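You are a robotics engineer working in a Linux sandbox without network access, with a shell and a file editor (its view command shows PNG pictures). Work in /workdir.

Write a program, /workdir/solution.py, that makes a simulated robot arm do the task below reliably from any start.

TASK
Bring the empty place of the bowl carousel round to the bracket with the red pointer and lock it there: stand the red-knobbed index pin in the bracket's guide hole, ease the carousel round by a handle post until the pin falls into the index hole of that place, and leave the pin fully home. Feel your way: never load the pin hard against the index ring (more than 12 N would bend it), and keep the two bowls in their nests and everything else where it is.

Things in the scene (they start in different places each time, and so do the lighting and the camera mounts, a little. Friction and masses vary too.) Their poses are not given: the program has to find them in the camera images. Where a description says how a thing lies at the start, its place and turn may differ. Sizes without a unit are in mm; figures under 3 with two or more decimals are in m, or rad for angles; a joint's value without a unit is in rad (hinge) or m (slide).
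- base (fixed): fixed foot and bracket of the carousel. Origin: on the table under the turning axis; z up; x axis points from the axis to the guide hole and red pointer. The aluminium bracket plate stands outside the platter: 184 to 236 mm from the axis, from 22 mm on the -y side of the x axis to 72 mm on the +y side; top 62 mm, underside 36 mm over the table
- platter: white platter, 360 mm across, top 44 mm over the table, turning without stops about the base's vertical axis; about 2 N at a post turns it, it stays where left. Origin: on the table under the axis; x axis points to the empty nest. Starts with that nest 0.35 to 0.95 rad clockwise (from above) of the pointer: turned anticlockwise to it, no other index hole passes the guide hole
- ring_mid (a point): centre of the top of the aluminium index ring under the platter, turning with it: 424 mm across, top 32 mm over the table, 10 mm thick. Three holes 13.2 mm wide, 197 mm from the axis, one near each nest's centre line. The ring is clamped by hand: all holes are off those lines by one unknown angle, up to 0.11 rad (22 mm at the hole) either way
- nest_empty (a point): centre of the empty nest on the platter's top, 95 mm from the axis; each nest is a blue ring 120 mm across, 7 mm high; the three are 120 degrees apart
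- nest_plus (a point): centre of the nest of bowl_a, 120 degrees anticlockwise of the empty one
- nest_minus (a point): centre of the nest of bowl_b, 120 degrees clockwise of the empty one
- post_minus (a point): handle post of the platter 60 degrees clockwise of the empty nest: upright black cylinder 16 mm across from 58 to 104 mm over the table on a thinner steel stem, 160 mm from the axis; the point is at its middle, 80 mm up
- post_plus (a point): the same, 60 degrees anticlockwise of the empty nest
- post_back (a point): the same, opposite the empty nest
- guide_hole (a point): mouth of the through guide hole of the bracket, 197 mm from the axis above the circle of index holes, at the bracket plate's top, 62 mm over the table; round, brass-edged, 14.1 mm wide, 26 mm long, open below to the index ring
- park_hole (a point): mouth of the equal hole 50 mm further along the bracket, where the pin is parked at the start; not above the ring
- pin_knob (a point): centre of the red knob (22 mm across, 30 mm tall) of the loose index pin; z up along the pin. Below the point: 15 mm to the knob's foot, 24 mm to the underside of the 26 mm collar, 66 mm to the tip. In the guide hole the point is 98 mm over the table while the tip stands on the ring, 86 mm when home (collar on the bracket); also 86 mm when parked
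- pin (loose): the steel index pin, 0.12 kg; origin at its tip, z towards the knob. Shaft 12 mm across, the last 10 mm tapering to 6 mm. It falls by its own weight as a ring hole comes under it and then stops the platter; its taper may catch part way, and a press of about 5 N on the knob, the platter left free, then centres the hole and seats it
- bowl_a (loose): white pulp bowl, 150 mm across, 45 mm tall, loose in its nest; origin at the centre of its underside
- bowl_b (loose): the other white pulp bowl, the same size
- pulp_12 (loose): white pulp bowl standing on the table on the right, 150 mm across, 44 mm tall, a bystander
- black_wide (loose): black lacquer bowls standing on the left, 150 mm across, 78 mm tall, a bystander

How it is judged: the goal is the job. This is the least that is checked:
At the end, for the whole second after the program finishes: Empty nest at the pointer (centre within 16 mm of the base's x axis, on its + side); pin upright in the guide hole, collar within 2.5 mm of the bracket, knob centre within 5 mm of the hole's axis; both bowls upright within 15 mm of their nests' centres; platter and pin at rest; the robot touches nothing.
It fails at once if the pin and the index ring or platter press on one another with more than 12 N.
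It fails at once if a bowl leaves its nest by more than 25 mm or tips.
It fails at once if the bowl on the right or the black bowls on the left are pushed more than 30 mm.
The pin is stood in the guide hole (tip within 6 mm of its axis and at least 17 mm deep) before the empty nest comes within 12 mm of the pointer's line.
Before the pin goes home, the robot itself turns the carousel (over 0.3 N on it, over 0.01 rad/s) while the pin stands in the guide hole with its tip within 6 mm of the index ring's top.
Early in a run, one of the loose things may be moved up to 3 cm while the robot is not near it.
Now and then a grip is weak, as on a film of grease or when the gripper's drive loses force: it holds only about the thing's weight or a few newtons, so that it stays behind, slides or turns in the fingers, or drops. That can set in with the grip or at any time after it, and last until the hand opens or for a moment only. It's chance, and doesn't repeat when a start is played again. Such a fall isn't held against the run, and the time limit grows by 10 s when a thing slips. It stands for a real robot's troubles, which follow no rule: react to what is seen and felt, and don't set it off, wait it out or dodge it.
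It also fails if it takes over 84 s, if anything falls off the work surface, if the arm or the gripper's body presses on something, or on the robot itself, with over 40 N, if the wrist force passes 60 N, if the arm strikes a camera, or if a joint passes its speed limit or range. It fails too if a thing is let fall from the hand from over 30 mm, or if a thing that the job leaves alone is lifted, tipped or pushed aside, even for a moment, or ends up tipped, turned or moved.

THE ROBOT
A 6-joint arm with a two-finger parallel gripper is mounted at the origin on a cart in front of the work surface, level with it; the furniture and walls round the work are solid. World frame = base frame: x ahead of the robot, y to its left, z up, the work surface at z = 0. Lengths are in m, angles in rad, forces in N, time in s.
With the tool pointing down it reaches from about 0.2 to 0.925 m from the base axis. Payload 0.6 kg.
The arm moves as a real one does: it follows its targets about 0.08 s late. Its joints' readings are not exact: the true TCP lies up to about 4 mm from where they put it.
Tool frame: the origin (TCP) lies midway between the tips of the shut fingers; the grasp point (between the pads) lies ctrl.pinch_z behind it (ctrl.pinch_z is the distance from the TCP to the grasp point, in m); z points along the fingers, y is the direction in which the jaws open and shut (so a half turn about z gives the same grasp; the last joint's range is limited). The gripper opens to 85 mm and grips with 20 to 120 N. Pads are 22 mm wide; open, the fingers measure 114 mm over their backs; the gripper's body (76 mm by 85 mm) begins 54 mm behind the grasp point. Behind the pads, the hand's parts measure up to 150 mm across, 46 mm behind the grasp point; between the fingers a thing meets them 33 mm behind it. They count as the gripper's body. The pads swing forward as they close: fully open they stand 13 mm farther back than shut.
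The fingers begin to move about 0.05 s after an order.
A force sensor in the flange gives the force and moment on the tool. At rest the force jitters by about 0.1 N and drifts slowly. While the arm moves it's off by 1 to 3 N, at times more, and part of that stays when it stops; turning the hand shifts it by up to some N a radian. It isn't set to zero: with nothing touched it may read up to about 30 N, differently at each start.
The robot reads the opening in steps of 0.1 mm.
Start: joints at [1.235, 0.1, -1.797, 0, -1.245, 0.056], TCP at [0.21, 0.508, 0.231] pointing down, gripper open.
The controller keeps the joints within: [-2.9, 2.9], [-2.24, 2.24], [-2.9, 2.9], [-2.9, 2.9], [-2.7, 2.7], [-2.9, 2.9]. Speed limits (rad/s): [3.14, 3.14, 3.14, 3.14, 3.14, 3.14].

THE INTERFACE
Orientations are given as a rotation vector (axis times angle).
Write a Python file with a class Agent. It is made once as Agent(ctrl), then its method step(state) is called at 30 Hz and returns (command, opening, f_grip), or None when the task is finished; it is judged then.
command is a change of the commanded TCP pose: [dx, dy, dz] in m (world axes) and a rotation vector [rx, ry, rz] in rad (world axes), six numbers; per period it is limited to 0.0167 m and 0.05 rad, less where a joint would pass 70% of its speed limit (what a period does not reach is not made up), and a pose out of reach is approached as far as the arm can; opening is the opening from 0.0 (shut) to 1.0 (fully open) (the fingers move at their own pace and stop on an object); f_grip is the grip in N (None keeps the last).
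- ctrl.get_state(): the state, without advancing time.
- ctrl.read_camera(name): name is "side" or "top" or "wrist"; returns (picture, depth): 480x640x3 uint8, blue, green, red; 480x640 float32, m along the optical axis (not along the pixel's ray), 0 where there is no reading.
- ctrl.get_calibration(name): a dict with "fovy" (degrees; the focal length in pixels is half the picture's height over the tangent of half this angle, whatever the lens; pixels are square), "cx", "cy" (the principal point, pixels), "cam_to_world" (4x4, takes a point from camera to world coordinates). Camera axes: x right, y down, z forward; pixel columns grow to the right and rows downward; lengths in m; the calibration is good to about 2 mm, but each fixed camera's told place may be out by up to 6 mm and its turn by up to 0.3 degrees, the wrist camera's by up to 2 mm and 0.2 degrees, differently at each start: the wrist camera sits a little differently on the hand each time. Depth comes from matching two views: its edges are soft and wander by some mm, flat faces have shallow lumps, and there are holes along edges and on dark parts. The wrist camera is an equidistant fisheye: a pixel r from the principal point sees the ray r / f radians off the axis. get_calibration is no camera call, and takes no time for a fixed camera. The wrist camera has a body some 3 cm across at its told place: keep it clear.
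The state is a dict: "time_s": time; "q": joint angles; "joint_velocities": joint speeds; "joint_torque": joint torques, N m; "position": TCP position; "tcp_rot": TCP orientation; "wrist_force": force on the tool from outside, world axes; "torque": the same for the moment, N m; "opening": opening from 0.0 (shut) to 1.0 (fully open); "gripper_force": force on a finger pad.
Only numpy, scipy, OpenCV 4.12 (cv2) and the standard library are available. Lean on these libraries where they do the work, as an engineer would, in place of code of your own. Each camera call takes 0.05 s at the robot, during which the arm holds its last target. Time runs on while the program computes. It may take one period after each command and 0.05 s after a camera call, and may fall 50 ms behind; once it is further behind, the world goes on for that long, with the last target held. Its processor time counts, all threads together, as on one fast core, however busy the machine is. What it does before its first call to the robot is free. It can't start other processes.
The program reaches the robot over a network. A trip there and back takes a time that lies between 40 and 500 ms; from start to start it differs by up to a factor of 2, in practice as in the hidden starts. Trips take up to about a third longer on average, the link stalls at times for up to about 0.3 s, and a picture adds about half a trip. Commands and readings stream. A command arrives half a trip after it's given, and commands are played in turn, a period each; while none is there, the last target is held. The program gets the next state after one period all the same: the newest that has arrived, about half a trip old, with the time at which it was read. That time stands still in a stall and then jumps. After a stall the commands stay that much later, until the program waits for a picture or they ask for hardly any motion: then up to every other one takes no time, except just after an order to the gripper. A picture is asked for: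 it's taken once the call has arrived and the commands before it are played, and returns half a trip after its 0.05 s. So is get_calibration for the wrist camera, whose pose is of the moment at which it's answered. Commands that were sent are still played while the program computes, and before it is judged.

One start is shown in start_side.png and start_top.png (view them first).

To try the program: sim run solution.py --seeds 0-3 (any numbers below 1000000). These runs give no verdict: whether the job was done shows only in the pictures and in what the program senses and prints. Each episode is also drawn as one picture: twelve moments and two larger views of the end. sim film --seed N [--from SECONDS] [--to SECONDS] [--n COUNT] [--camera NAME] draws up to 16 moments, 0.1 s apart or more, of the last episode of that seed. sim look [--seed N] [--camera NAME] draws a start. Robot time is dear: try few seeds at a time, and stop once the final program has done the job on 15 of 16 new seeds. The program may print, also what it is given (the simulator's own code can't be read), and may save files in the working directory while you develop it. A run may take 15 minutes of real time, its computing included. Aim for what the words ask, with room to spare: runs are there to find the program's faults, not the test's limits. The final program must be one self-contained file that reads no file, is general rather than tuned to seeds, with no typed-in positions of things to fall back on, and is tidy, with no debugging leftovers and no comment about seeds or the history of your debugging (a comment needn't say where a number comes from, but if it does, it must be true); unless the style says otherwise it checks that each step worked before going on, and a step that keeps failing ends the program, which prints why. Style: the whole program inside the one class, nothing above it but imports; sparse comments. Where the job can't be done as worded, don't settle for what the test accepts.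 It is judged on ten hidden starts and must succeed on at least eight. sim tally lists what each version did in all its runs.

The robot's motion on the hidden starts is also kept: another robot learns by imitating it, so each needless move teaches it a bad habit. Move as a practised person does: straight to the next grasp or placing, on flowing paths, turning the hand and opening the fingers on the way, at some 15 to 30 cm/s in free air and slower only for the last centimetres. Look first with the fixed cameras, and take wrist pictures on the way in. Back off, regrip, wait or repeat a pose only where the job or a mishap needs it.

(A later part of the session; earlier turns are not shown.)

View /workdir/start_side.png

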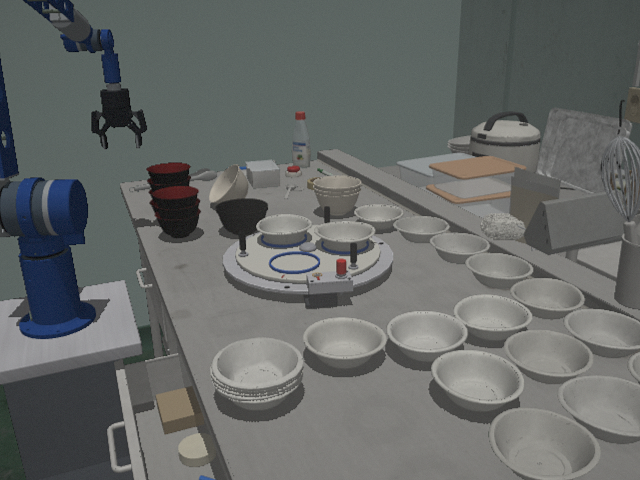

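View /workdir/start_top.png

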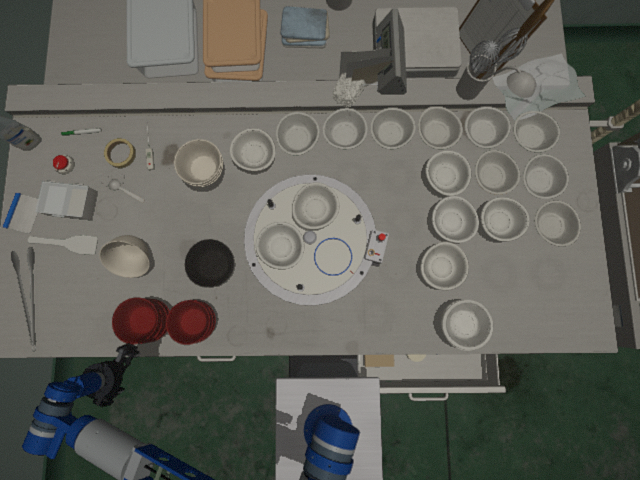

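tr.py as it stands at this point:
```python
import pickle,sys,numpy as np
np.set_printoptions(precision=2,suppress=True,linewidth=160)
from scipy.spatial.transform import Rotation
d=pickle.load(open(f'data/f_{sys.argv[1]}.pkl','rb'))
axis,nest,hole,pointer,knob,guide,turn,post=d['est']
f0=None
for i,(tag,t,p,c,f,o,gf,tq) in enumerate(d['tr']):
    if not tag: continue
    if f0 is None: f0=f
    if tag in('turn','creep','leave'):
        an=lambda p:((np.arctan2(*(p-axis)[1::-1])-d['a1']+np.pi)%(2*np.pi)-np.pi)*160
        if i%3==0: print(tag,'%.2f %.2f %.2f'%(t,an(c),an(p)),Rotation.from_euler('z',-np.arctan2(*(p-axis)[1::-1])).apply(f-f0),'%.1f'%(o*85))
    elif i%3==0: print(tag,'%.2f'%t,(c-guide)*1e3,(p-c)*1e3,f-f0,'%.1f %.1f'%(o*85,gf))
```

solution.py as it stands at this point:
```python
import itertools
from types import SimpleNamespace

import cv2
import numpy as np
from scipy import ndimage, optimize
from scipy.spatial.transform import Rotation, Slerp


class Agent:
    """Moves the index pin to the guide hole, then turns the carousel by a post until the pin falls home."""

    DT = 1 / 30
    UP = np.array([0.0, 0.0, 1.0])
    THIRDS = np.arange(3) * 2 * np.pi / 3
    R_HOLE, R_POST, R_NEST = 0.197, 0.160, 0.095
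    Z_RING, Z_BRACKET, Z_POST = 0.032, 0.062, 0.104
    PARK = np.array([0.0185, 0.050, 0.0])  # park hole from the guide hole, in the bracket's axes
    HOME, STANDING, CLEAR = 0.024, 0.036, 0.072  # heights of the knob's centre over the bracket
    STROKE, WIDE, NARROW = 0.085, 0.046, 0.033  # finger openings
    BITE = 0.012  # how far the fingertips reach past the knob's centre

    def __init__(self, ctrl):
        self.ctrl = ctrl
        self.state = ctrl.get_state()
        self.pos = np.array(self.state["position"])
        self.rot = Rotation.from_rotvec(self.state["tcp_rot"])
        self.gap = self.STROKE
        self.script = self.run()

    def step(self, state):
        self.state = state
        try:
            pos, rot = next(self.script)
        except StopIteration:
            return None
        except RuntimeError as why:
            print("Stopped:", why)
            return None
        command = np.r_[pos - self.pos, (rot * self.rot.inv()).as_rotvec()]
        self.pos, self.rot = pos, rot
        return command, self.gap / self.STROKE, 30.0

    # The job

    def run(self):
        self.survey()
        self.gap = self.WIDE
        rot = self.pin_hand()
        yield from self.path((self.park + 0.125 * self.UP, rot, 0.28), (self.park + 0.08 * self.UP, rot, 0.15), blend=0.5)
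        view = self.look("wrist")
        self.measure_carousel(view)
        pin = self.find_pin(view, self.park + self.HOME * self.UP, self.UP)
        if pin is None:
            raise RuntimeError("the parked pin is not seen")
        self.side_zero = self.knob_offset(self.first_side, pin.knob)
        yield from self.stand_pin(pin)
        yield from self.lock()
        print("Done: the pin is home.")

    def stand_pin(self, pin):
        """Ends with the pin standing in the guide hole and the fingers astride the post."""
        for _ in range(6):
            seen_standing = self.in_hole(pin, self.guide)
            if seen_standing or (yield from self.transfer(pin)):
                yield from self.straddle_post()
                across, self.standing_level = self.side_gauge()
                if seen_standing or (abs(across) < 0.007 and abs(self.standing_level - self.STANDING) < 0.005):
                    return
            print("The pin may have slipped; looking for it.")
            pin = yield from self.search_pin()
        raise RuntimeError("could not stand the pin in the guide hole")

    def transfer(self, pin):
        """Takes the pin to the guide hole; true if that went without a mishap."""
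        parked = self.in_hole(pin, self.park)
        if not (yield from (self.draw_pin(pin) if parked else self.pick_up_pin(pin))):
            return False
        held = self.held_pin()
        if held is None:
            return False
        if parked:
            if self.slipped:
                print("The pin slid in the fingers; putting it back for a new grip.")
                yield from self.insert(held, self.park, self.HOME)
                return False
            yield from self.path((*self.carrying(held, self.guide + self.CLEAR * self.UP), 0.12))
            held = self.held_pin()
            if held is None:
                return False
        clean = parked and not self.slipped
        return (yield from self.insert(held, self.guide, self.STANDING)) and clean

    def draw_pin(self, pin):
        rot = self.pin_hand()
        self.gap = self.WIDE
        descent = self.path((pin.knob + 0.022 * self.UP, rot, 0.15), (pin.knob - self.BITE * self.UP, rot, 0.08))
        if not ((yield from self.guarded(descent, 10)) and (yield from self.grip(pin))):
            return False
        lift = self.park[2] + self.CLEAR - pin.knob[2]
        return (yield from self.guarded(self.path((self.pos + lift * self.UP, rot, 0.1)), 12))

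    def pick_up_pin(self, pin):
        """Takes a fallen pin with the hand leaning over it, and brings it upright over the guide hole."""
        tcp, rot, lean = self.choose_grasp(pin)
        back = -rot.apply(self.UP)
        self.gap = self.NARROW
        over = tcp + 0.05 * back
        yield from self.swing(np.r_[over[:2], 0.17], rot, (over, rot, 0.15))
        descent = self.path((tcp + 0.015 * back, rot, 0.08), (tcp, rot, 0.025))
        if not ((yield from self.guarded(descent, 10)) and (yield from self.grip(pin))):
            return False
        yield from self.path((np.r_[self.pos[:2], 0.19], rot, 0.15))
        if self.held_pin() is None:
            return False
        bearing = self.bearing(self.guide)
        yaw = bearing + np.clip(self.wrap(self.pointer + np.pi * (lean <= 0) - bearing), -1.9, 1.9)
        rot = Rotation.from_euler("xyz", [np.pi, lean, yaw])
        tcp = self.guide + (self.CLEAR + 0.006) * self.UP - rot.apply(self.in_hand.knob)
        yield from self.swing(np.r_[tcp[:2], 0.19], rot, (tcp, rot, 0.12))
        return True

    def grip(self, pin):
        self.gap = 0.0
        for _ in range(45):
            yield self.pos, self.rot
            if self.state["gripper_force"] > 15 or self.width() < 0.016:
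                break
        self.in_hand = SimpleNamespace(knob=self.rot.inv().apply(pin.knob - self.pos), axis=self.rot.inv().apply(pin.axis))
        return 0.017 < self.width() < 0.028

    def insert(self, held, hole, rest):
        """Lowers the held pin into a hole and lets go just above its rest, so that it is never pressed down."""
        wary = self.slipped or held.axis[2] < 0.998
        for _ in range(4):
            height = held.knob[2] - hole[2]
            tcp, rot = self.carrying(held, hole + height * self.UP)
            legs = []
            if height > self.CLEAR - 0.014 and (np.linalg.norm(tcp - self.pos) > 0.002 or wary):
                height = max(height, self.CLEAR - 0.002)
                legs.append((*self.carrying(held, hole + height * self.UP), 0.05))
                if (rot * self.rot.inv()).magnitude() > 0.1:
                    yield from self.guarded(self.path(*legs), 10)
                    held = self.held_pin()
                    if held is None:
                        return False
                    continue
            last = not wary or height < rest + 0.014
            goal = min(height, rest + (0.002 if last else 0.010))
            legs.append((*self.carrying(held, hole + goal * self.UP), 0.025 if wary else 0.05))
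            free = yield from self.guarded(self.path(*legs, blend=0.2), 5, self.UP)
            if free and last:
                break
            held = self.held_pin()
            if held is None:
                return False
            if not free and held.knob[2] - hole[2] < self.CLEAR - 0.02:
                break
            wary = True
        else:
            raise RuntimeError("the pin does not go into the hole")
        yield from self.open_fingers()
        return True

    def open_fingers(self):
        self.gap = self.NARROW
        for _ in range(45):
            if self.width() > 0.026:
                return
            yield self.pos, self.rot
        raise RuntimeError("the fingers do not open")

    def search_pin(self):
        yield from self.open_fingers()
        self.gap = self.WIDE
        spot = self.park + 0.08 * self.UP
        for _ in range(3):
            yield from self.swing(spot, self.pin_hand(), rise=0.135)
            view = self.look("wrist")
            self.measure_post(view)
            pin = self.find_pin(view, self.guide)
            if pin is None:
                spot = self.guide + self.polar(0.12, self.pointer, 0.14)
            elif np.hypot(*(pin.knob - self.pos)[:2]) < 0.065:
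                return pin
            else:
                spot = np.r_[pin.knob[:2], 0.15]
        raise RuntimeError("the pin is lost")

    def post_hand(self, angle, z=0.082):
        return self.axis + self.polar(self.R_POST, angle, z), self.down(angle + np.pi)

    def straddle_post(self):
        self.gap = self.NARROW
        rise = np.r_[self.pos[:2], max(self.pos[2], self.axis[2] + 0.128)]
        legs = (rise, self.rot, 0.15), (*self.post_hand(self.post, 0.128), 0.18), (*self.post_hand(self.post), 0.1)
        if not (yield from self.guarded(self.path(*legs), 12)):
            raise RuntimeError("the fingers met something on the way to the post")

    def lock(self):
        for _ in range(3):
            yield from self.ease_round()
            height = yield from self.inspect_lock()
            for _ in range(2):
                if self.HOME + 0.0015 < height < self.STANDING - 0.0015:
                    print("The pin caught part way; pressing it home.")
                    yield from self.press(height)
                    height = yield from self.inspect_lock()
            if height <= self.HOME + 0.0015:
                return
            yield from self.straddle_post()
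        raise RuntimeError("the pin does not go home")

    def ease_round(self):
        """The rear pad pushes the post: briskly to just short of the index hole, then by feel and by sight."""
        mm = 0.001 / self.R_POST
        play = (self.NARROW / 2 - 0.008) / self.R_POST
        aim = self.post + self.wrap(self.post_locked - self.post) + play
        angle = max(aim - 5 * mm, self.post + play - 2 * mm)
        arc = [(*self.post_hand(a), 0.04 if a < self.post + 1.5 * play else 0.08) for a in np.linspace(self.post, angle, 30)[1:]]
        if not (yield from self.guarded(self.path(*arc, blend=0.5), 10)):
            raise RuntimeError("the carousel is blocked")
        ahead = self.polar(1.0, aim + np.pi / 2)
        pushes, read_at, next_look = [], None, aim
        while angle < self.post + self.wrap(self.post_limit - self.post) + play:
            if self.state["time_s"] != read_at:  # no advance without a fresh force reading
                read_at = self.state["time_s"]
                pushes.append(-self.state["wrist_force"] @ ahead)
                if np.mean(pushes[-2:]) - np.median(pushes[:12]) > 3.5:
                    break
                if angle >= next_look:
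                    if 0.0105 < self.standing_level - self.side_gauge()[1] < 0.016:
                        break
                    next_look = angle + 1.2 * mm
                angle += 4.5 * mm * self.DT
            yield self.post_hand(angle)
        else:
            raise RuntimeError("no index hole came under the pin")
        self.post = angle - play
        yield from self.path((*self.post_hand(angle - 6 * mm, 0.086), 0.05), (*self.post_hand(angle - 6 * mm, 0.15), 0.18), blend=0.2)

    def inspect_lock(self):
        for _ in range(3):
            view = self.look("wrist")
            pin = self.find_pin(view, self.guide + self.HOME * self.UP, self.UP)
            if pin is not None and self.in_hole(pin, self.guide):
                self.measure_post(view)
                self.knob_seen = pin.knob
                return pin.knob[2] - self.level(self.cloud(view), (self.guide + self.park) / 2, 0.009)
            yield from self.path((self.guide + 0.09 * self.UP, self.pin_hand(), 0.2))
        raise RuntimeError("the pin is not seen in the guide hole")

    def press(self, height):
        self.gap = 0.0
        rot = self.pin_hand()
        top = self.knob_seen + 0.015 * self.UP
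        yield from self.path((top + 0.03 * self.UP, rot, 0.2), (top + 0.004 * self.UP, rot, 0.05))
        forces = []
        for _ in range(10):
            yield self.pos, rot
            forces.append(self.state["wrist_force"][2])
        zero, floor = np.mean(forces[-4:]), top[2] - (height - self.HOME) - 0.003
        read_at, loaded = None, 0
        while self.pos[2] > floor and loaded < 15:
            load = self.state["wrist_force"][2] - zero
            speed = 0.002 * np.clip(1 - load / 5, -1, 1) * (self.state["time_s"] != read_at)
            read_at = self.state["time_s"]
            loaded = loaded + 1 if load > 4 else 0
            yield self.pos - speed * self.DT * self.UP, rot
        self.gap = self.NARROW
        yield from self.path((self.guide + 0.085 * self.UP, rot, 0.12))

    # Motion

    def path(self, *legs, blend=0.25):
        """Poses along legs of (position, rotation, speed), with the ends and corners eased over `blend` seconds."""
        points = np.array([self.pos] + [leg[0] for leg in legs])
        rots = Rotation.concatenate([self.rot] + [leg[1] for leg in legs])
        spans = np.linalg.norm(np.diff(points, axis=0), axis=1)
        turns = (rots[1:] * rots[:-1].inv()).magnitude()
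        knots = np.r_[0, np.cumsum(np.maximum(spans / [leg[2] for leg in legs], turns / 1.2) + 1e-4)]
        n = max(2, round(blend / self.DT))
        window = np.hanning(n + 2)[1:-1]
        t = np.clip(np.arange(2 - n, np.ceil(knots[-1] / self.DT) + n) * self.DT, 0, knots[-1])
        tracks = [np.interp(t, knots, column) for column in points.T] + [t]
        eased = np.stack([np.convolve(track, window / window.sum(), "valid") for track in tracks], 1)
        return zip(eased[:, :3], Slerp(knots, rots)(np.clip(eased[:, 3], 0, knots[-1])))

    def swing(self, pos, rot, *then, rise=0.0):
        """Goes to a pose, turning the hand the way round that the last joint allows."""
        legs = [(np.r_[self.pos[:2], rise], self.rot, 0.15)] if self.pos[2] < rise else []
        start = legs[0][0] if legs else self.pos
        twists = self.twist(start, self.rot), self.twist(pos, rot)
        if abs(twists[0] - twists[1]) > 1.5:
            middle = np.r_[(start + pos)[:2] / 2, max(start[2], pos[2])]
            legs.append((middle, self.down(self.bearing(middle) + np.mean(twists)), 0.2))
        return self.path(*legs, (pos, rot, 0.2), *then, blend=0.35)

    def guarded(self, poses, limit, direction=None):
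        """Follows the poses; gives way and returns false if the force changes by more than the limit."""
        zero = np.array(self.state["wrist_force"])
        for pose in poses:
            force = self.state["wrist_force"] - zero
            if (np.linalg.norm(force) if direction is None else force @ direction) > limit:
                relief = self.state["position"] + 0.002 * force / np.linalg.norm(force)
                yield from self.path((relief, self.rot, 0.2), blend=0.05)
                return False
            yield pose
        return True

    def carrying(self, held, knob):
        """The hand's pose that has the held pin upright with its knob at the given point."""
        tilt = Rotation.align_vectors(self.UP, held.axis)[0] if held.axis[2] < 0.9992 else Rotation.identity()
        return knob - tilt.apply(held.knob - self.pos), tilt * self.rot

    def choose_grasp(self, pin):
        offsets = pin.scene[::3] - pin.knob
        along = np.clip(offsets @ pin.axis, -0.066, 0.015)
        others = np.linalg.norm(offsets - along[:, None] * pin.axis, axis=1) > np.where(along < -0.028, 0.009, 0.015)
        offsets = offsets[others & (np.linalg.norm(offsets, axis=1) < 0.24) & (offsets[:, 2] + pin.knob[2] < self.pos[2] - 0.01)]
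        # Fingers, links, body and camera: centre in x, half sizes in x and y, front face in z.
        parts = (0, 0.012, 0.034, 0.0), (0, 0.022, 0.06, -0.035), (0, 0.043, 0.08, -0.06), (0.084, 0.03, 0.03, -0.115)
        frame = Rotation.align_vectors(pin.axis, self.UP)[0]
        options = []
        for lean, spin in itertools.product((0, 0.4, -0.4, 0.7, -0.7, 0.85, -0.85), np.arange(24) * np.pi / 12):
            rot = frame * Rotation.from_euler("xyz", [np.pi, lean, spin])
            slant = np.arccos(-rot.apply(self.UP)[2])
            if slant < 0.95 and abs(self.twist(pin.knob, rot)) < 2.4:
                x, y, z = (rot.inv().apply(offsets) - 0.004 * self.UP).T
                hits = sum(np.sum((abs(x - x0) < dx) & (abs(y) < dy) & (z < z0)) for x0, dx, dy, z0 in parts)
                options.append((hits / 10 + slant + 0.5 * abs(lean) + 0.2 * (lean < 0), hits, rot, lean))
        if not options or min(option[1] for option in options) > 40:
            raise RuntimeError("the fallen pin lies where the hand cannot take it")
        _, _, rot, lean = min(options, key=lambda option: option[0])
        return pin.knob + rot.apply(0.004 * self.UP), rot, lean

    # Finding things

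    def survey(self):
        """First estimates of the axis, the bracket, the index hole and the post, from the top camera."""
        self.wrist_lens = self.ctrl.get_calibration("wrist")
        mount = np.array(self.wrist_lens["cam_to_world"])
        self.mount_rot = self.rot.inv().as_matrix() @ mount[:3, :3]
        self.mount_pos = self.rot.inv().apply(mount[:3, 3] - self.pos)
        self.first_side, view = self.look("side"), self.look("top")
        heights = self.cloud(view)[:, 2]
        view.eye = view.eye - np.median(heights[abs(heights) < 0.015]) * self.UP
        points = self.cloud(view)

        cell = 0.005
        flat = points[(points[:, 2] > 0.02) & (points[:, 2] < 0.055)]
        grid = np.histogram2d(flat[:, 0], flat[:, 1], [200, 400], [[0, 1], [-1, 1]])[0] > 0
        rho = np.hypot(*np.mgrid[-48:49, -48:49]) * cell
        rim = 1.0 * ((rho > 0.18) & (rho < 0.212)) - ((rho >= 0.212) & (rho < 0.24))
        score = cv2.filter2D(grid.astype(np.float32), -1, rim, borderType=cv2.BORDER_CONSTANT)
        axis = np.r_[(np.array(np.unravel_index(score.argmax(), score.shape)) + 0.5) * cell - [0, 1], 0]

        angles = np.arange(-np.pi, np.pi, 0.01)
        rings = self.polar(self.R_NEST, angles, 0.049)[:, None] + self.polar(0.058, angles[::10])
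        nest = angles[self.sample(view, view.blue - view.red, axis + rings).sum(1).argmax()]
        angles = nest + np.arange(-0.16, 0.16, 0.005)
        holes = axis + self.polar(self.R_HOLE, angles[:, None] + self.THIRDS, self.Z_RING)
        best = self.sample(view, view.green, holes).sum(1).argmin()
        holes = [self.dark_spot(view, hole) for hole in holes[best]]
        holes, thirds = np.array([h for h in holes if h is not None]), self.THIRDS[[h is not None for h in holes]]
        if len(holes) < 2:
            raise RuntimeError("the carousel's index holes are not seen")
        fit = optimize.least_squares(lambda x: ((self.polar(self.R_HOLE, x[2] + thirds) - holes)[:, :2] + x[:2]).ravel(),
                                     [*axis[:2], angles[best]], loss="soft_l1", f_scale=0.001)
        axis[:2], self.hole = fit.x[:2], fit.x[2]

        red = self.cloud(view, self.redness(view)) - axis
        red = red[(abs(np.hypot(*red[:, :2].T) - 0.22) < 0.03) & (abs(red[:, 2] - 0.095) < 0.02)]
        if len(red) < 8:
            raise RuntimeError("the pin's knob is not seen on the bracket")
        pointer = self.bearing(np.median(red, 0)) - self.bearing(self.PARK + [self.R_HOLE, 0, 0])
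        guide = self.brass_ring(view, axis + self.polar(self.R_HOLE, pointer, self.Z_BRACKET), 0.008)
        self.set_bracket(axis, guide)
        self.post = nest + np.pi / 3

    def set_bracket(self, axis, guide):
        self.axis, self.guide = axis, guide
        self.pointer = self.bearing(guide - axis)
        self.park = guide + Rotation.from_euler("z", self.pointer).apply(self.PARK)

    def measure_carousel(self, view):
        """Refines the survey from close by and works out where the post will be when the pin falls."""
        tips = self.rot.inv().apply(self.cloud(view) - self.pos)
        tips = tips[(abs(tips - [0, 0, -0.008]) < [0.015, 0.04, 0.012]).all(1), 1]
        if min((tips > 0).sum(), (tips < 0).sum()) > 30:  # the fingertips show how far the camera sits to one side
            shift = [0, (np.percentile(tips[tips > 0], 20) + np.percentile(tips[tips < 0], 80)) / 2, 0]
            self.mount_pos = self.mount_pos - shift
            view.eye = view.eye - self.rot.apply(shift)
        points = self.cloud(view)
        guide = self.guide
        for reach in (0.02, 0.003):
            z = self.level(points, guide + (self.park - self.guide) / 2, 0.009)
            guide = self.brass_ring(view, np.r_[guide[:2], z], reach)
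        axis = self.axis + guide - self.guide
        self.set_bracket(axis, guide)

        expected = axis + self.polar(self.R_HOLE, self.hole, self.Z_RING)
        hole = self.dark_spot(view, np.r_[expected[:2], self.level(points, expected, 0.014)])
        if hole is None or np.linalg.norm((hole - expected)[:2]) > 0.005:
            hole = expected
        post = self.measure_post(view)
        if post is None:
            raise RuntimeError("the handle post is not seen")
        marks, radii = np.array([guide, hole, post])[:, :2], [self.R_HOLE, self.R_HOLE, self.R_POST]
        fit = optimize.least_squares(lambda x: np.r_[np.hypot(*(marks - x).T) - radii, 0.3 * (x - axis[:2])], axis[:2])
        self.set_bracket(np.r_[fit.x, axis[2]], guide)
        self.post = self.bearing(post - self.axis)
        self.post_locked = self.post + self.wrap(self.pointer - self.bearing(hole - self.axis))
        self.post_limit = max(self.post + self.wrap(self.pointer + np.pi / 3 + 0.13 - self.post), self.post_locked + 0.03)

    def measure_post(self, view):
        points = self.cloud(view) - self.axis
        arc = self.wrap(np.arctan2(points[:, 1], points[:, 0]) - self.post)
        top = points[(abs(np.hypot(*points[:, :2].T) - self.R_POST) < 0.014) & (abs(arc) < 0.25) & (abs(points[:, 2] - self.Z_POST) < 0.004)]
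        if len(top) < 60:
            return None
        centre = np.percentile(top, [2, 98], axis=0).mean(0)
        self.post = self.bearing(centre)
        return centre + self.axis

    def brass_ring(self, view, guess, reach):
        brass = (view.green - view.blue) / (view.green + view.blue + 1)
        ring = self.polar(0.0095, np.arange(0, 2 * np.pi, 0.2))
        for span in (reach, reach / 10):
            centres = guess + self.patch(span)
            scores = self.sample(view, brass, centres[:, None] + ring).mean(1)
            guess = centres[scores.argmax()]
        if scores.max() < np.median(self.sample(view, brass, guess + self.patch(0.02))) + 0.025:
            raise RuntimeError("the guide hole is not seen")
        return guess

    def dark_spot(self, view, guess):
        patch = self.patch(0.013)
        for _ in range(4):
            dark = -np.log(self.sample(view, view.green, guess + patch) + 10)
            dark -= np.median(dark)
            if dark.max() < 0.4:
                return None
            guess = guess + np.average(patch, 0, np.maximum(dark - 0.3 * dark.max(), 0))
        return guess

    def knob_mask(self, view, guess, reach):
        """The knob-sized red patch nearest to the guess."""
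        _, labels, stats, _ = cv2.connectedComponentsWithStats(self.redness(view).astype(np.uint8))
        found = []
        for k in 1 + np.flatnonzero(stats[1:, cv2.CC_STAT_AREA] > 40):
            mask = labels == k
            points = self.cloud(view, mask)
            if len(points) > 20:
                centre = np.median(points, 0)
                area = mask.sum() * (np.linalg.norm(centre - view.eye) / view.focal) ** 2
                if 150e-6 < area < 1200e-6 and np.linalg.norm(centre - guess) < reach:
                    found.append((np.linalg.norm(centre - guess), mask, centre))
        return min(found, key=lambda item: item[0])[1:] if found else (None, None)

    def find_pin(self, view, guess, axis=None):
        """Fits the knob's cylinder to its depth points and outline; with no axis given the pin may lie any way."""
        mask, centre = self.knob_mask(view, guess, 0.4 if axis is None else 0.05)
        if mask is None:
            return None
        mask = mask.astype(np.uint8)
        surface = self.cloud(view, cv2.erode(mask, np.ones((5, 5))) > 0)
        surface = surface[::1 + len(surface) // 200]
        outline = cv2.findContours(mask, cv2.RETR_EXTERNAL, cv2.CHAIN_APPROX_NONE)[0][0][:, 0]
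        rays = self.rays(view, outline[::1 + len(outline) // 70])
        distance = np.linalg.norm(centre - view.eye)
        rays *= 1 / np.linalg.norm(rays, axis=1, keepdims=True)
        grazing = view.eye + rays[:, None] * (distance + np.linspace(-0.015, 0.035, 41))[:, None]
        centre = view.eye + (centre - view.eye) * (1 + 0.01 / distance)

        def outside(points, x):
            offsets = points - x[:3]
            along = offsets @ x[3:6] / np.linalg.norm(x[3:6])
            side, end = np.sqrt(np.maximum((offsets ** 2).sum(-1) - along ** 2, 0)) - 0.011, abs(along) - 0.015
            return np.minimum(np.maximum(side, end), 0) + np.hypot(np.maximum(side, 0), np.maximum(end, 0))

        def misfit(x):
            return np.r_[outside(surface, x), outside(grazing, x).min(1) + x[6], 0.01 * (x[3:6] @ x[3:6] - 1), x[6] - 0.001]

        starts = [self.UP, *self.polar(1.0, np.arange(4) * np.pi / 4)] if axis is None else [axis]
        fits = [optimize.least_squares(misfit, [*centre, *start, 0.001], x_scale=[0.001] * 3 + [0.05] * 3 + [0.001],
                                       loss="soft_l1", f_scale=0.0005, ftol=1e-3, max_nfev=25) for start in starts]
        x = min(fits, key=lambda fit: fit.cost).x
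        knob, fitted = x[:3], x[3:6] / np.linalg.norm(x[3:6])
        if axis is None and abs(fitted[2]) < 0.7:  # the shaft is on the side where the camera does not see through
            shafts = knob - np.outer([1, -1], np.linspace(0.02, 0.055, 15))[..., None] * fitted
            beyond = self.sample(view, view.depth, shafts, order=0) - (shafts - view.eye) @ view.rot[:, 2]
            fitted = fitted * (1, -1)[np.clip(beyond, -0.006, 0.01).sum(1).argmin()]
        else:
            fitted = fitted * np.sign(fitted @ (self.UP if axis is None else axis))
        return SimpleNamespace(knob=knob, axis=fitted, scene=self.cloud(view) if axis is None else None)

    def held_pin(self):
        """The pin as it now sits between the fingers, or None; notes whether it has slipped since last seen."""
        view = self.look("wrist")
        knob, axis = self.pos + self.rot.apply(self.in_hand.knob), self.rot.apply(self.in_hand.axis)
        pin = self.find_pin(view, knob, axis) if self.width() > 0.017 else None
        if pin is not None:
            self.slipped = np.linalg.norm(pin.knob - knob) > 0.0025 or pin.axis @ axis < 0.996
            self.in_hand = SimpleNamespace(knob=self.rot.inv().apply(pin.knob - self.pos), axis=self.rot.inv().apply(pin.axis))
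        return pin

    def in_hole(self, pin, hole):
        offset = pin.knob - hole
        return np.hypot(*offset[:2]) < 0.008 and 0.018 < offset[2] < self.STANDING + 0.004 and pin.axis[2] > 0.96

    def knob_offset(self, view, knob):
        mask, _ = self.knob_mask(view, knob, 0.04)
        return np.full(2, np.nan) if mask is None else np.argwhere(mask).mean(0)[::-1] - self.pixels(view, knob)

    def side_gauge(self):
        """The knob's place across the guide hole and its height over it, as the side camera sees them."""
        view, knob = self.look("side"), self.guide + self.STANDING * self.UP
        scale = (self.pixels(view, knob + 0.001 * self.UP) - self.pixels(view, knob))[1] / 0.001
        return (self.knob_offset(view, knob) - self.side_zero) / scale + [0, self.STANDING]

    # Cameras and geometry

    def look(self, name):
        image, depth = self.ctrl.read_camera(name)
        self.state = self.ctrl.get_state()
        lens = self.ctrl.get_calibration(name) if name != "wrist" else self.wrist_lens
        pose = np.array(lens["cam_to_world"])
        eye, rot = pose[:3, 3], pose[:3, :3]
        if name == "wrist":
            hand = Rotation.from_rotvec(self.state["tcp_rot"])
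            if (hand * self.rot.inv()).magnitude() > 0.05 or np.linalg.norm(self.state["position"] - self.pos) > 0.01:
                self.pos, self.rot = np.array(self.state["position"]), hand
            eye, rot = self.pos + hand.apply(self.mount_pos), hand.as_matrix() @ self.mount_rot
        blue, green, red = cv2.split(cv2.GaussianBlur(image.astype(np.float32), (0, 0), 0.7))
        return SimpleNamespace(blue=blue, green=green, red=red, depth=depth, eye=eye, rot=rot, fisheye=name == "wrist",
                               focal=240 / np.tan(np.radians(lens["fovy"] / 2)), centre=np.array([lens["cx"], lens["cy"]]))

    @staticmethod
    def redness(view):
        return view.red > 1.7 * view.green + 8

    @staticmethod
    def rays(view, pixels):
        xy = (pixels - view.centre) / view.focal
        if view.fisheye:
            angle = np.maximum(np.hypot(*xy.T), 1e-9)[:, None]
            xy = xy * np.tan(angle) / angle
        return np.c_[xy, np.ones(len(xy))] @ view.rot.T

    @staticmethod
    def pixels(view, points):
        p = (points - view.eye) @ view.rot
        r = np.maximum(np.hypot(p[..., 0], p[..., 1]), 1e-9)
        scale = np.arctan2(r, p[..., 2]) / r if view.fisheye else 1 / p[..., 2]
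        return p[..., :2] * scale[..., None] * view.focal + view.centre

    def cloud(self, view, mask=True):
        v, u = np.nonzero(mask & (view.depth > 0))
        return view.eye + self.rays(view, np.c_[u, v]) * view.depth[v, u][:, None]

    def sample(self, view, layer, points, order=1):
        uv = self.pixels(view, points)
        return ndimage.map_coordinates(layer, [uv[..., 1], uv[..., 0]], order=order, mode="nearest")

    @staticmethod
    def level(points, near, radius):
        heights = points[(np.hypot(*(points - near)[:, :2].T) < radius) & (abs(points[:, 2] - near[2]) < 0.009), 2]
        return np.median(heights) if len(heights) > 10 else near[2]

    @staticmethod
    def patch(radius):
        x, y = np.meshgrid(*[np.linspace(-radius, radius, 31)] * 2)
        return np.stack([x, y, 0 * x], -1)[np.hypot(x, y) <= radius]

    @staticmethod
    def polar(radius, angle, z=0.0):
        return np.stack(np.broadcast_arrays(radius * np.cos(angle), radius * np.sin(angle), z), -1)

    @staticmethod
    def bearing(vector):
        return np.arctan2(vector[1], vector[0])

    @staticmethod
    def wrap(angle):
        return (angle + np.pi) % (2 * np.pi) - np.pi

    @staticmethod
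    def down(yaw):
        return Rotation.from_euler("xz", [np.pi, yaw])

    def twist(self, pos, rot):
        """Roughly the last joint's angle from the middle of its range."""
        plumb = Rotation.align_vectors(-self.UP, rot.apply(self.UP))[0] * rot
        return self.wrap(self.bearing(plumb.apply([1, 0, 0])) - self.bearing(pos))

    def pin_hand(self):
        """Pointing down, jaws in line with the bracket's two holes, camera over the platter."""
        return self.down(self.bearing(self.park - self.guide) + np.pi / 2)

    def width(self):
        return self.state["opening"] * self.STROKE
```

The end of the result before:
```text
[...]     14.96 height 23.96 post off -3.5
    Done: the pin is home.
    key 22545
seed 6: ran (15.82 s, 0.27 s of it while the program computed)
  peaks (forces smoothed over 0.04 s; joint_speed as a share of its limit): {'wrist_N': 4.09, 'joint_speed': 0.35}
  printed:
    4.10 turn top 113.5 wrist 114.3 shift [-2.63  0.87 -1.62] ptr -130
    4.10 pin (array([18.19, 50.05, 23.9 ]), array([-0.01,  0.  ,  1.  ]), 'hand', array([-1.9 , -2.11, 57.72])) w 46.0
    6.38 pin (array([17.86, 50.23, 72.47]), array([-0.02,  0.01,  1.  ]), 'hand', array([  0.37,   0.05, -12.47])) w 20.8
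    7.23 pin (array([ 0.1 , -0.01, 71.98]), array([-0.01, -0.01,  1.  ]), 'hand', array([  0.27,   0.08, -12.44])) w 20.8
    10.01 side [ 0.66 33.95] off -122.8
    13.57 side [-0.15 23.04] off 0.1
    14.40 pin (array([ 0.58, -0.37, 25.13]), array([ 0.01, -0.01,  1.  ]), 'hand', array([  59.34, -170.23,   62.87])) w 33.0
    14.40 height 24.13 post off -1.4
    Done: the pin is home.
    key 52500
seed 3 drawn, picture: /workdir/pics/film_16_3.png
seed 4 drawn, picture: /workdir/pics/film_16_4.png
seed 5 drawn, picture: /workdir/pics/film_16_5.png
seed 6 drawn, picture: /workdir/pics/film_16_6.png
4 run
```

```bash
cd /workdir; cat > tr.py <<'E'
import pickle,sys,numpy as np
np.set_printoptions(precision=1,suppress=True,linewidth=170)
tr=pickle.load(open(f'data/tr_{sys.argv[1]}.pkl','rb'))
a,b,k=float(sys.argv[2]),float(sys.argv[3]),int(sys.argv[4])
f0=tr[0][4]
for n,t,p,c,f,o,g,q in tr[::k]:
    if a<=t<=b: print('%.2f'%t,'/'.join(n[-2:]),c*1e3,(p-c)*1e3,f-f0,'%.1f %.1f'%(o,g))
E
python3 tr.py 122260 3.5 4.7 1; echo; python3 tr.py 22545 4.2 15 4
```

```text
3.53 run [ 583.7 -238.1  185.6] [-26.1  51.3   6.5] [-0.1  2.3  0.3] 46.0 0.0
3.57 run [ 586.4 -243.6  183.6] [-24.7  48.4   8. ] [1.  1.3 0.8] 46.0 0.0
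3.59 run [ 588.7 -248.1  181. ] [-23.8  46.7  10.2] [0.7 2.4 0.3] 46.0 0.0
3.63 run [ 590.4 -251.5  177.9] [-20.3  39.9  12.7] [ 0.1  2.5 -0.7] 46.0 0.0
3.66 run [ 591.6 -254.   174.3] [-18.6  36.4  15.8] [-0.7  2.1 -1.3] 46.0 0.0
3.70 run [ 592.4 -255.6  170.2] [-14.6  28.5  18.8] [-0.4  1.2  0.6] 46.0 0.0
3.73 run [ 592.9 -256.5  165.8] [-12.4  24.2  22.2] [1.1 0.5 2.4] 46.0 0.0
3.76 run [ 593.1 -257.   161.5] [-9.4 18.3 25. ] [0.  1.7 0.8] 46.0 0.0
3.79 run [ 593.2 -257.1  157.3] [-6.9 13.  27.1] [0.3 1.4 0.7] 46.0 0.0
3.83 run [ 593.2 -257.2  153.4] [-4.7  8.5 28.3] [0.2 0.4 1.1] 46.0 0.0
3.85 run [ 593.2 -257.2  150.1] [-3.3  5.9 29.2] [-0.2  0.7  1.2] 46.0 0.0
3.89 run [ 593.2 -257.2  147.5] [-1.7  2.7 27.2] [-0.2  0.5  0. ] 46.0 0.0
3.92 run [ 593.2 -257.2  145.4] [-1.   1.2 25. ] [-0.3  0.9 -0.3] 46.0 0.0
3.97 run [ 593.2 -257.2  143.9] [-0.3  0.4 21.1] [-0.2  0.  -0.3] 46.0 0.0
3.97 run [ 593.2 -257.2  142.9] [-0.3  0.4 22.1] [-0.2  0.  -0.3] 46.0 0.0
3.97 run [ 593.2 -257.2  142.4] [-0.3  0.4 22.7] [-0.2  0.  -0.3] 46.0 0.0
3.97 run [ 593.2 -257.2  142.1] [-0.3  0.4 22.9] [-0.2  0.  -0.3] 46.0 0.0
3.97 run [ 593.2 -257.2  142. ] [-0.3  0.4 23. ] [-0.2  0.  -0.3] 46.0 0.0
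3.97 run [ 593.2 -257.2  142. ] [-0.3  0.4 23. ] [-0.2  0.  -0.3] 46.0 0.0
3.97 guarded/guarded [ 593.2 -257.2  141.9] [-0.3  0.4 23.2] [-0.2  0.  -0.3] 46.0 0.0
4.60 guarded/guarded [ 593.3 -257.2  141.3] [0.4 0.7 1.8] [-0.4  1.2  0.1] 46.0 0.0
4.62 guarded/guarded [ 593.4 -257.3  139.9] [0.2 0.8 3.2] [-0.4  1.1  0. ] 46.0 0.0
4.67 guarded/guarded [ 593.6 -257.5  137.4] [-0.   1.   5.6] [-0.2  1.   0.1] 46.0 0.0
4.70 guarded/guarded [ 594.  -257.8  133.8] [-0.3  1.2  9.1] [0.1 0.9 0.6] 46.0 0.0

4.41 guarded/guarded [ 482.  -171.8  139.9] [-0.   0.9  2.8] [ 2.6 -0.1  0.6] 46.0 0.0
4.54 guarded/guarded [ 482.2 -172.6  124.5] [ 0.1  1.6 17.7] [ 2.2 -0.4  0.7] 46.0 0.0
4.67 guarded/guarded [ 482.5 -173.5  105.9] [ 1.5  1.9 26.8] [ 3.4 -0.   0.6] 46.0 0.0
4.81 guarded/guarded [ 482.6 -173.7   93.4] [ 0.3  1.6 18.6] [ 1.6 -0.  -0.9] 46.0 0.0
4.94 guarded/guarded [ 482.6 -173.7   82.7] [-0.4  1.1 13.7] [1.8 0.4 0.1] 46.0 0.0
5.08 guarded/guarded [ 482.6 -173.7   72.8] [ 0.3  0.7 13. ] [2.7 1.  0.3] 46.0 0.0
5.21 guarded/guarded [ 482.6 -173.7   69.5] [0.4 0.6 7. ] [ 2.6 -0.6  1.1] 46.0 0.0
5.34 draw_pin/grip [ 482.6 -173.7   69.5] [-0.2  0.7  0.7] [ 2.8 -0.1 -0.9] 46.0 0.0
5.47 draw_pin/grip [ 482.6 -173.7   69.5] [-0.   0.7  0.3] [ 3.  -0.3 -0.3] 36.5 0.0
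5.61 guarded/guarded [ 482.6 -173.7   69.9] [ 0.2  0.6 -0. ] [ 2.9 -0.5  2. ] 20.9 31.7
5.75 guarded/guarded [ 482.6 -173.7   77.9] [ 0.1  0.6 -7.9] [ 3.3 -0.6 -1.3] 20.9 31.3
5.88 guarded/guarded [ 482.6 -173.7   91.1] [ -0.9   0.9 -17.4] [ 3.1 -1.  -1.5] 20.9 31.2
6.01 guarded/guarded [ 482.6 -173.7  104.4] [ -0.4   0.8 -17.5] [ 2.6 -0.6 -1.5] 20.9 31.2
6.14 guarded/guarded [ 482.6 -173.7  115.4] [  0.3   0.6 -14.2] [ 2.6  0.2 -1.5] 20.9 31.2
6.27 guarded/guarded [ 482.6 -173.7  117.6] [ 0.5  0.6 -4.5] [ 2.4  0.6 -1.8] 20.9 31.2
6.56 stand_pin/transfer [ 481.  -170.4  117.5] [ 2.2 -2.8  1.4] [ 2.5 -0.6 -1. ] 20.9 31.2
6.70 stand_pin/transfer [ 474.8 -157.5  117.3] [  7.4 -14.4   1. ] [ 3.2 -0.6 -0.2] 20.9 31.2
6.83 stand_pin/transfer [ 467.8 -143.1  117.1] [  9.2 -19.1   0.3] [ 2.5 -1.2 -1.8] 20.9 31.2
6.96 stand_pin/transfer [ 461.5 -129.9  117. ] [  8.3 -17.3   0.6] [ 3.  -0.3 -1.6] 20.9 31.2
7.09 stand_pin/transfer [ 459.5 -125.7  116.9] [ 3.8 -7.   0.9] [ 1.8 -0.7 -0.6] 20.9 31.2
7.39 guarded/guarded [ 459.5 -125.7  115.6] [0.3 1.2 2.3] [ 2.5 -0.9 -1.6] 20.9 31.2
7.53 guarded/guarded [ 459.5 -125.7  109.4] [0.4 0.9 8. ] [ 2.  -0.9 -0.5] 20.9 31.2
7.67 guarded/guarded [ 459.5 -125.7  102.7] [1.1 0.6 9.9] [ 1.8 -0.2 -0.8] 20.9 31.2
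7.79 guarded/guarded [ 459.5 -125.6   96.1] [0.3 0.6 9.5] [ 2.2 -0.3  0.1] 20.9 31.2
7.92 guarded/guarded [ 459.5 -125.6   89.4] [-0.   0.5  9.3] [ 2.5 -0.7 -0.9] 20.9 31.3
8.05 guarded/guarded [ 459.5 -125.6   83.6] [-0.   0.5  9.2] [ 2.7 -0.3 -0.6] 20.9 31.3
8.19 insert/open_fingers [ 459.5 -125.6   82.8] [-0.1  0.5  3.2] [ 2.1 -0.6 -0.7] 20.9 31.3
8.32 insert/open_fingers [ 459.5 -125.6   82.8] [-0.1  0.5  0.3] [ 2.4 -0.4 -0.8] 20.9 31.3
8.46 guarded/guarded [ 459.5 -125.6   84.9] [ 0.1  0.5 -1.8] [ 2.5 -0.2 -0.4] 33.0 0.0
8.59 guarded/guarded [ 459.5 -125.6  100.3] [  0.    0.5 -16.8] [ 2.8  0.2 -0. ] 33.0 0.0
8.72 guarded/guarded [ 460.8 -125.2  118.4] [ -2.3   0.3 -25.9] [ 4.  -0.3 -1.7] 33.0 0.0
8.86 guarded/guarded [ 471.  -122.   123.5] [-10.9  -3.1 -10.7] [ 2.2 -0.5 -0.1] 33.0 0.0
8.99 guarded/guarded [ 484.8 -117.8  123.6] [-17.5  -5.9   2.1] [ 1.  -1.   1.1] 33.0 0.0
9.13 guarded/guarded [ 497.4 -113.9  122.4] [-16.2  -5.6   4.2] [1.2 1.  0.8] 33.0 0.0
9.26 guarded/guarded [ 501.4 -112.6  113. ] [-7.7 -2.8 12.9] [ 0.9 -0.3  0.2] 33.0 0.0
9.28 guarded/guarded [ 501.4 -112.6   99.7] [-5.5 -2.1 25.9] [ 0.3 -0.2  0.5] 33.0 0.0
9.53 guarded/guarded [ 501.4 -112.6   86.4] [ 0.6  0.  30.9] [ 0.5 -0.4  1. ] 33.0 0.0
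9.67 guarded/guarded [ 501.4 -112.6   78.2] [ 1.1  0.1 27.2] [ 1.4 -0.5  1.2] 33.0 0.0
9.78 guarded/guarded [ 501.4 -112.6   77.6] [ 0.   0.4 14.6] [ 1.9 -1.3  0.5] 33.0 0.0
10.22 guarded/guarded [ 501.9 -113.    77.6] [-0.7  1.   0. ] [ 1.4 -0.4  0.2] 33.0 0.0
10.36 guarded/guarded [ 504.1 -114.5   77.6] [-2.6  2.5  0.3] [ 1.2 -0.1 -0.2] 33.0 0.0
10.47 guarded/guarded [ 508.3 -117.4   77.6] [-5.   4.9  1.1] [0.8 0.6 0.1] 33.0 0.0
10.62 guarded/guarded [ 514.7 -121.4   77.6] [-7.7  6.4  1.2] [ 0.6  0.6 -0.4] 33.0 0.0
10.75 guarded/guarded [ 523.3 -126.1   77.6] [-11.5   8.    0.8] [-1.6  2.   2.3] 33.0 1.3
10.89 guarded/guarded [ 532.9 -130.7   77.6] [-12.4   7.6   0.8] [-1.7  1.7  1.2] 33.0 1.1
11.02 guarded/guarded [ 542.8 -134.6   77.6] [-13.6   7.1   0.7] [-1.8  1.8  1.8] 33.0 1.0
11.15 guarded/guarded [ 552.9 -137.9   77.6] [-14.    6.2   0.5] [-1.   2.1  0.3] 33.0 1.0
11.28 guarded/guarded [ 563.2 -140.5   77.6] [-14.4   5.2   0.4] [-2.9  2.8 -0.3] 33.0 1.0
11.43 guarded/guarded [ 573.7 -142.3   77.6] [-14.1   4.1   0.3] [-3.   1.7  1.4] 33.0 1.0
11.54 guarded/guarded [ 584.3 -143.5   77.6] [-15.6   3.4   0.3] [-2.5  0.6  0.7] 33.0 1.0
11.69 guarded/guarded [ 594.9 -144.    77.6] [-14.7   1.7   0.1] [-3.4  0.8  1.5] 33.0 1.0
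11.82 guarded/guarded [ 605.5 -143.8   77.6] [-14.9   0.4   0.1] [-3.9  0.2  0.9] 33.0 1.0
11.95 guarded/guarded [ 616.1 -142.9   77.6] [-16.5  -0.8   0. ] [-3.7  0.6 -0.1] 33.0 1.0
12.09 guarded/guarded [ 626.6 -141.3   77.6] [-16.2  -1.8   0. ] [-2.7  0.8  0.3] 33.0 1.0
12.22 guarded/guarded [ 637.  -138.9   77.6] [-16.7  -3.   -0. ] [-2.6  0.1  1.4] 33.0 1.0
12.35 guarded/guarded [ 647.2 -135.9   77.6] [-16.4  -4.   -0.1] [-4.   0.3  0.3] 33.0 1.0
12.47 guarded/guarded [ 655.6 -133.    77.6] [-15.2  -4.6  -0.1] [-3.4  0.1  0.4] 33.0 1.0
12.62 guarded/guarded [ 659.7 -131.4   77.6] [-8.9 -2.9 -0.1] [-3.3 -1.4  0.3] 33.0 0.8
12.76 guarded/guarded [ 660.4 -131.1   77.6] [-2.4 -0.7 -0.1] [-2.9 -1.1 -0.3] 33.0 0.6
12.88 lock/ease_round [ 660.8 -130.9   77.6] [-0.8 -0.1  0. ] [-3.9 -2.2 -1.1] 33.0 0.8
13.03 lock/ease_round [ 661.3 -130.7   77.6] [-1.3 -0.3  0.2] [-4.3 -2.5 -1.8] 33.0 1.0
13.16 lock/ease_round [ 661.9 -130.5   77.6] [-1.  -0.2  0.5] [-3.9 -2.5 -2.1] 33.0 0.9
13.29 lock/ease_round [ 662.4 -130.2   77.6] [-0.5  0.   0.7] [-3.5 -2.8 -1.5] 33.0 0.8
13.42 lock/ease_round [ 663.  -130.    77.6] [-0.2  0.1  1. ] [-3.5 -3.5 -1. ] 33.0 0.9
13.55 lock/ease_round [ 663.5 -129.7   77.6] [-0.4  0.1  1. ] [-3.8 -3.2 -0.5] 33.0 0.9
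13.69 lock/ease_round [ 664.1 -129.5   77.6] [-0.4  0.1  1. ] [-4.  -3.8 -0.2] 33.0 1.0
13.82 lock/ease_round [ 664.6 -129.2   77.6] [-0.4  0.1  1. ] [-4.3 -3.9  0.7] 33.0 1.4
13.95 lock/ease_round [ 665.  -129.1   77.6] [-0.7 -0.   0.9] [-5.5 -4.3  2.1] 33.0 2.1
14.25 lock/ease_round [ 661.9 -130.4   80.1] [ 2.5  1.5 -1.6] [-7.3 -4.7  3.7] 33.0 2.9
14.39 lock/ease_round [ 659.6 -131.5   94.7] [  4.6   2.4 -15.8] [-1.6 -2.8 -1.3] 33.0 0.1
14.53 lock/ease_round [ 659.6 -131.5  118.6] [  0.8   2.2 -31.2] [-1.9 -1.6 -0.6] 33.0 0.0
14.66 lock/ease_round [ 659.6 -131.5  140.9] [  0.1   1.7 -30. ] [-1.7 -1.7  0.2] 33.0 0.0
```

```bash
cd /workdir; python3 - <<'E'
s=open('solution.py').read()
def rep(a,b,n=1):
    global s
    assert s.count(a)==n,(a,s.count(a))
    s=s.replace(a,b)
rep('''        view = self.look("wrist")
        self.measure_carousel''','''        view = yield from self.still_look()
        self.measure_carousel''')
rep('''            view = self.look("wrist")
''','''            view = yield from self.still_look()
''',2)
rep('''    def look(self, name):''','''    def still_look(self):
        for _ in range(30):
            yield self.pos, self.rot
            if np.linalg.norm(self.state["position"] - self.pos) < 0.002:
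                break
        return self.look("wrist")

    def look(self, name):''')
rep('''                pushes.append(-self.state["wrist_force"] @ ahead)
                if np.mean(pushes[-2:]) - np.median(pushes[:12]) > 3.5:
                    break
''','''                pushes.append([self.state["gripper_force"], -self.state["wrist_force"] @ ahead])
                if (np.mean(pushes[-2:], 0) - np.median(pushes[:15], 0) > [1.0, 3.5]).any():
                    break
''')
rep("pushes, read_at, next_look = [], None, aim","pushes, read_at, next_look = [], None, aim - 0.3 * mm")
open('solution.py','w').write(s)
h=open('harness.txt').read()
h=h.replace("    def fault(s,r,n,st): return r\n",'''    def fault(s,r,n,st):
        F=s.FAULT; t=st['time_s']
        if s.gap>0:
            if 'on' in s.t0: s.t0['over']=1
            return r
        if 'over' in s.t0: return r
        phase='lift' if n[-3:-1]==['draw_pin','guarded'] or n[-2:]==['draw_pin','guarded'] else 'transit' if n[-1]=='transfer' else 'insert' if 'insert' in n else ''
        s.cnt[phase]=s.cnt.get(phase,0)+1
        ph,k,dur,gap=F
        if phase==ph and s.cnt[phase]==k: s.t0['on']=0; s.P('FAULT',F)
        if 'on' in s.t0:
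            s.t0['on']+=1
            if s.t0['on']<=dur: return r[0],gap/85,r[2]
        return r
''').replace("'@@'","@@")
open('harness.txt','w').write(h)
E
cat > mk.sh <<'E'
cat solution.py harness.txt | sed "s/@@/$1/" > dbg.py; sim run dbg.py --seeds $2 | grep -v drawn
E
sh mk.sh "('lift',1,18,22.3)" 7; sh mk.sh "('lift',8,6,22.2)" 8;  sh mk.sh "('transit',4,999,22.0)" 9; sh mk.sh "('transit',8,14,45)" 10
```

```text
seed 7: ran (22.44 s, 0.57 s of it while the program computed)
  peaks (forces smoothed over 0.04 s; joint_speed as a share of its limit): {'wrist_N': 4.06, 'joint_speed': 0.36}
  printed:
    4.07 turn top 62.2 wrist 62.9 shift [-4.89 -1.24 -2.72] ptr -136
    4.07 pin (array([18.48, 50.07, 23.9 ]), array([ 0.  , -0.01,  1.  ]), 'hand', array([-5.11, -0.76, 58.82])) w 46.0
    5.50 FAULT ('lift', 1, 18, 22.3)
    The pin may have slipped; looking for it.
    7.39 pin (array([18.87, 49.11, 23.22]), array([ 0.01, -0.01,  1.  ]), 'hand', array([-0.66, -0.71, 56.78])) w 46.0
    The pin may have slipped; looking for it.
    10.63 pin (array([18.86, 48.64, 23.15]), array([ 0.  , -0.01,  1.  ]), 'hand', array([-0.81, -1.15, 56.85])) w 46.0
    13.25 pin (array([17.47, 49.16, 73.38]), array([-0.  , -0.01,  1.  ]), 'hand', array([  1.49,   0.01, -13.38])) w 20.8
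    14.12 pin (array([-0.08, -0.06, 71.93]), array([-0.01, -0.  ,  1.  ]), 'hand', array([  1.54,  -0.07, -13.32])) w 20.8
    17.18 side [ 0.06 35.84] off -71.7
    19.88 side [ 0.82 23.81] off -0.2
    21.01 pin (array([ 0.01, -0.66, 23.93]), array([ 0.01, -0.  ,  1.  ]), 'hand', array([  54.  , -166.07,   64.07])) w 33.0
    21.01 height 24.02 post off -0.4
    Done: the pin is home.
    key 28829
1 run
seed 8: ran (23.1 s, 0.54 s of it while the program computed)
  peaks (forces smoothed over 0.04 s; joint_speed as a share of its limit): {'wrist_N': 4.59, 'joint_speed': 0.33}
  printed:
    4.38 turn top 129.4 wrist 130.4 shift [-1.91 -0.19 -2.59] ptr -114
    4.38 pin (array([18.24, 50.04, 23.89]), array([ 0.  , -0.01,  1.  ]), 'hand', array([-1.47, -1.29, 58.7 ])) w 46.0
    6.02 FAULT ('lift', 8, 6, 22.2)
    The pin may have slipped; looking for it.
    7.62 pin (array([18.19, 48.92, 23.25]), array([ 0.01, -0.  ,  1.  ]), 'hand', array([-0.08, -1.12, 56.75])) w 46.0
    The pin may have slipped; looking for it.
    10.88 pin (array([18.1, 48.5, 23. ]), array([0.01, 0.01, 1.  ]), 'hand', array([-0.14, -1.54, 57.  ])) w 46.0
    13.47 pin (array([17.13, 48.91, 73.3 ]), array([-0.03, -0.  ,  1.  ]), 'hand', array([  1.05,   0.05, -13.3 ])) w 20.8
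    14.31 pin (array([-0.04,  0.02, 71.93]), array([-0.01, -0.  ,  1.  ]), 'hand', array([  1.1 ,   0.05, -13.23])) w 20.8
    17.08 side [ 0.41 33.81] off -139.8
    20.77 side [-0.34 22.56] off -0.2
    21.67 pin (array([-0.72, -2.04, 22.22]), array([-0.  , -0.01,  1.  ]), 'hand', array([  82.79, -180.44,   65.78])) w 33.0
    21.67 height 24.11 post off -1.3
    Done: the pin is home.
    key 2580
1 run
seed 9: ran (29.87 s, 0.68 s of it while the program computed)
  peaks (forces smoothed over 0.04 s; joint_speed as a share of its limit): {'wrist_N': 10.45, 'joint_speed': 0.54}
  printed:
    3.77 turn top 61.4 wrist 61.5 shift [-8.23 -4.15 -1.59] ptr -145
    3.77 pin (array([20.45, 49.23, 24.05]), array([-0.01,  0.02,  1.  ]), 'hand', array([-11.34,   1.83,  57.53])) w 46.0
    6.00 pin (array([18.9 , 49.97, 72.06]), array([-0.04,  0.01,  1.  ]), 'hand', array([  1.71,   0.15, -12.06])) w 20.8
    6.10 FAULT ('transit', 4, 999, 22.0)
    6.86 pin (array([ 1.69,  3.19, 55.11]), array([-0.21, -0.45,  0.87]), 'hand', array([0.49, 3.88, 4.76])) w 22.1
    7.22 GUARD ['run']
    7.38 pin (array([ -8.83, -16.72,  13.77]), array([-0.46, -0.04,  0.89]), 'hand', array([-2.06, -4.73, 53.33])) w 21.9
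    The pin may have slipped; looking for it.
    8.47 pin (array([-13.13, -19.95,  10.25]), array([-0.58, -0.81,  0.  ]), 'hand', array([  5.39, -76.58,  69.75])) w 46.0
    9.47 pin (array([-11.32, -18.56,  10.54]), array([-0.59, -0.81,  0.  ]), 'hand', array([-1.21,  1.93, 79.04])) w 46.0
    9.47 grasp lean 0.85 z [-0.4  -0.65 -0.65] twist -1.2312062639971308
    14.93 pin (array([-12.07, -18.99, 133.02]), array([-0.58, -0.82, -0.  ]), 'hand', array([-0.01,  0.13, -5.2 ])) w 20.6
    17.46 pin (array([ 0.11,  0.11, 78.69]), array([-0.  , -0.03,  1.  ]), 'hand', array([-0.43,  0.08, -5.76])) w 20.6
    The pin may have slipped; looking for it.
    21.92 pin (array([ 2.15, -2.21, 35.23]), array([-0.03,  0.01,  1.  ]), 'hand', array([ -2.78, -54.64,  44.77])) w 46.0
    23.73 side [nan nan] off -71.0
    26.65 side [nan nan] off -0.2
    27.07 side [nan nan] off 1.0
    27.48 side [nan nan] off 2.2
    28.42 pin (array([ 1.75, -2.22, 22.89]), array([ 0.07, -0.01,  1.  ]), 'hand', array([  63.84, -174.11,   65.11])) w 33.0
    28.42 height 23.94 post off -0.2
    Done: the pin is home.
    key 53022
1 run
seed 10: ran (11.98 s, 0.47 s of it while the program computed)
  peaks (forces smoothed over 0.04 s; joint_speed as a share of its limit): {'wrist_N': 2.41, 'joint_speed': 0.24}
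  printed:
    4.28 turn top 127.4 wrist 127.8 shift [-3.45 -4.67 -3.4 ] ptr -132
    4.28 pin (array([18.26, 50.14, 23.84]), array([0.01, 0.02, 1.  ]), 'hand', array([-5.12,  2.55, 59.56])) w 46.0
    7.05 pin (array([18.08, 49.99, 72.33]), array([-0.,  0.,  1.]), 'hand', array([  0.11,  -0.2 , -12.33])) w 20.8
    7.28 FAULT ('transit', 8, 14, 45)
    7.93 pin None w 45.0
    The pin may have slipped; looking for it.
    8.89 pin (array([  40.48, -127.47,  -49.18]), array([-0.83,  0.54, -0.09]), 'hand', array([ -82.2 , -158.81,  129.18])) w 46.0
    10.50 pin (array([  43.26, -126.58,  -50.6 ]), array([-0.83,  0.55, -0.08]), 'hand', array([ -2.29,   1.8 , 142.  ])) w 46.0
    Stopped: the fallen pin lies where the hand cannot take it
    key 35296
1 run
```

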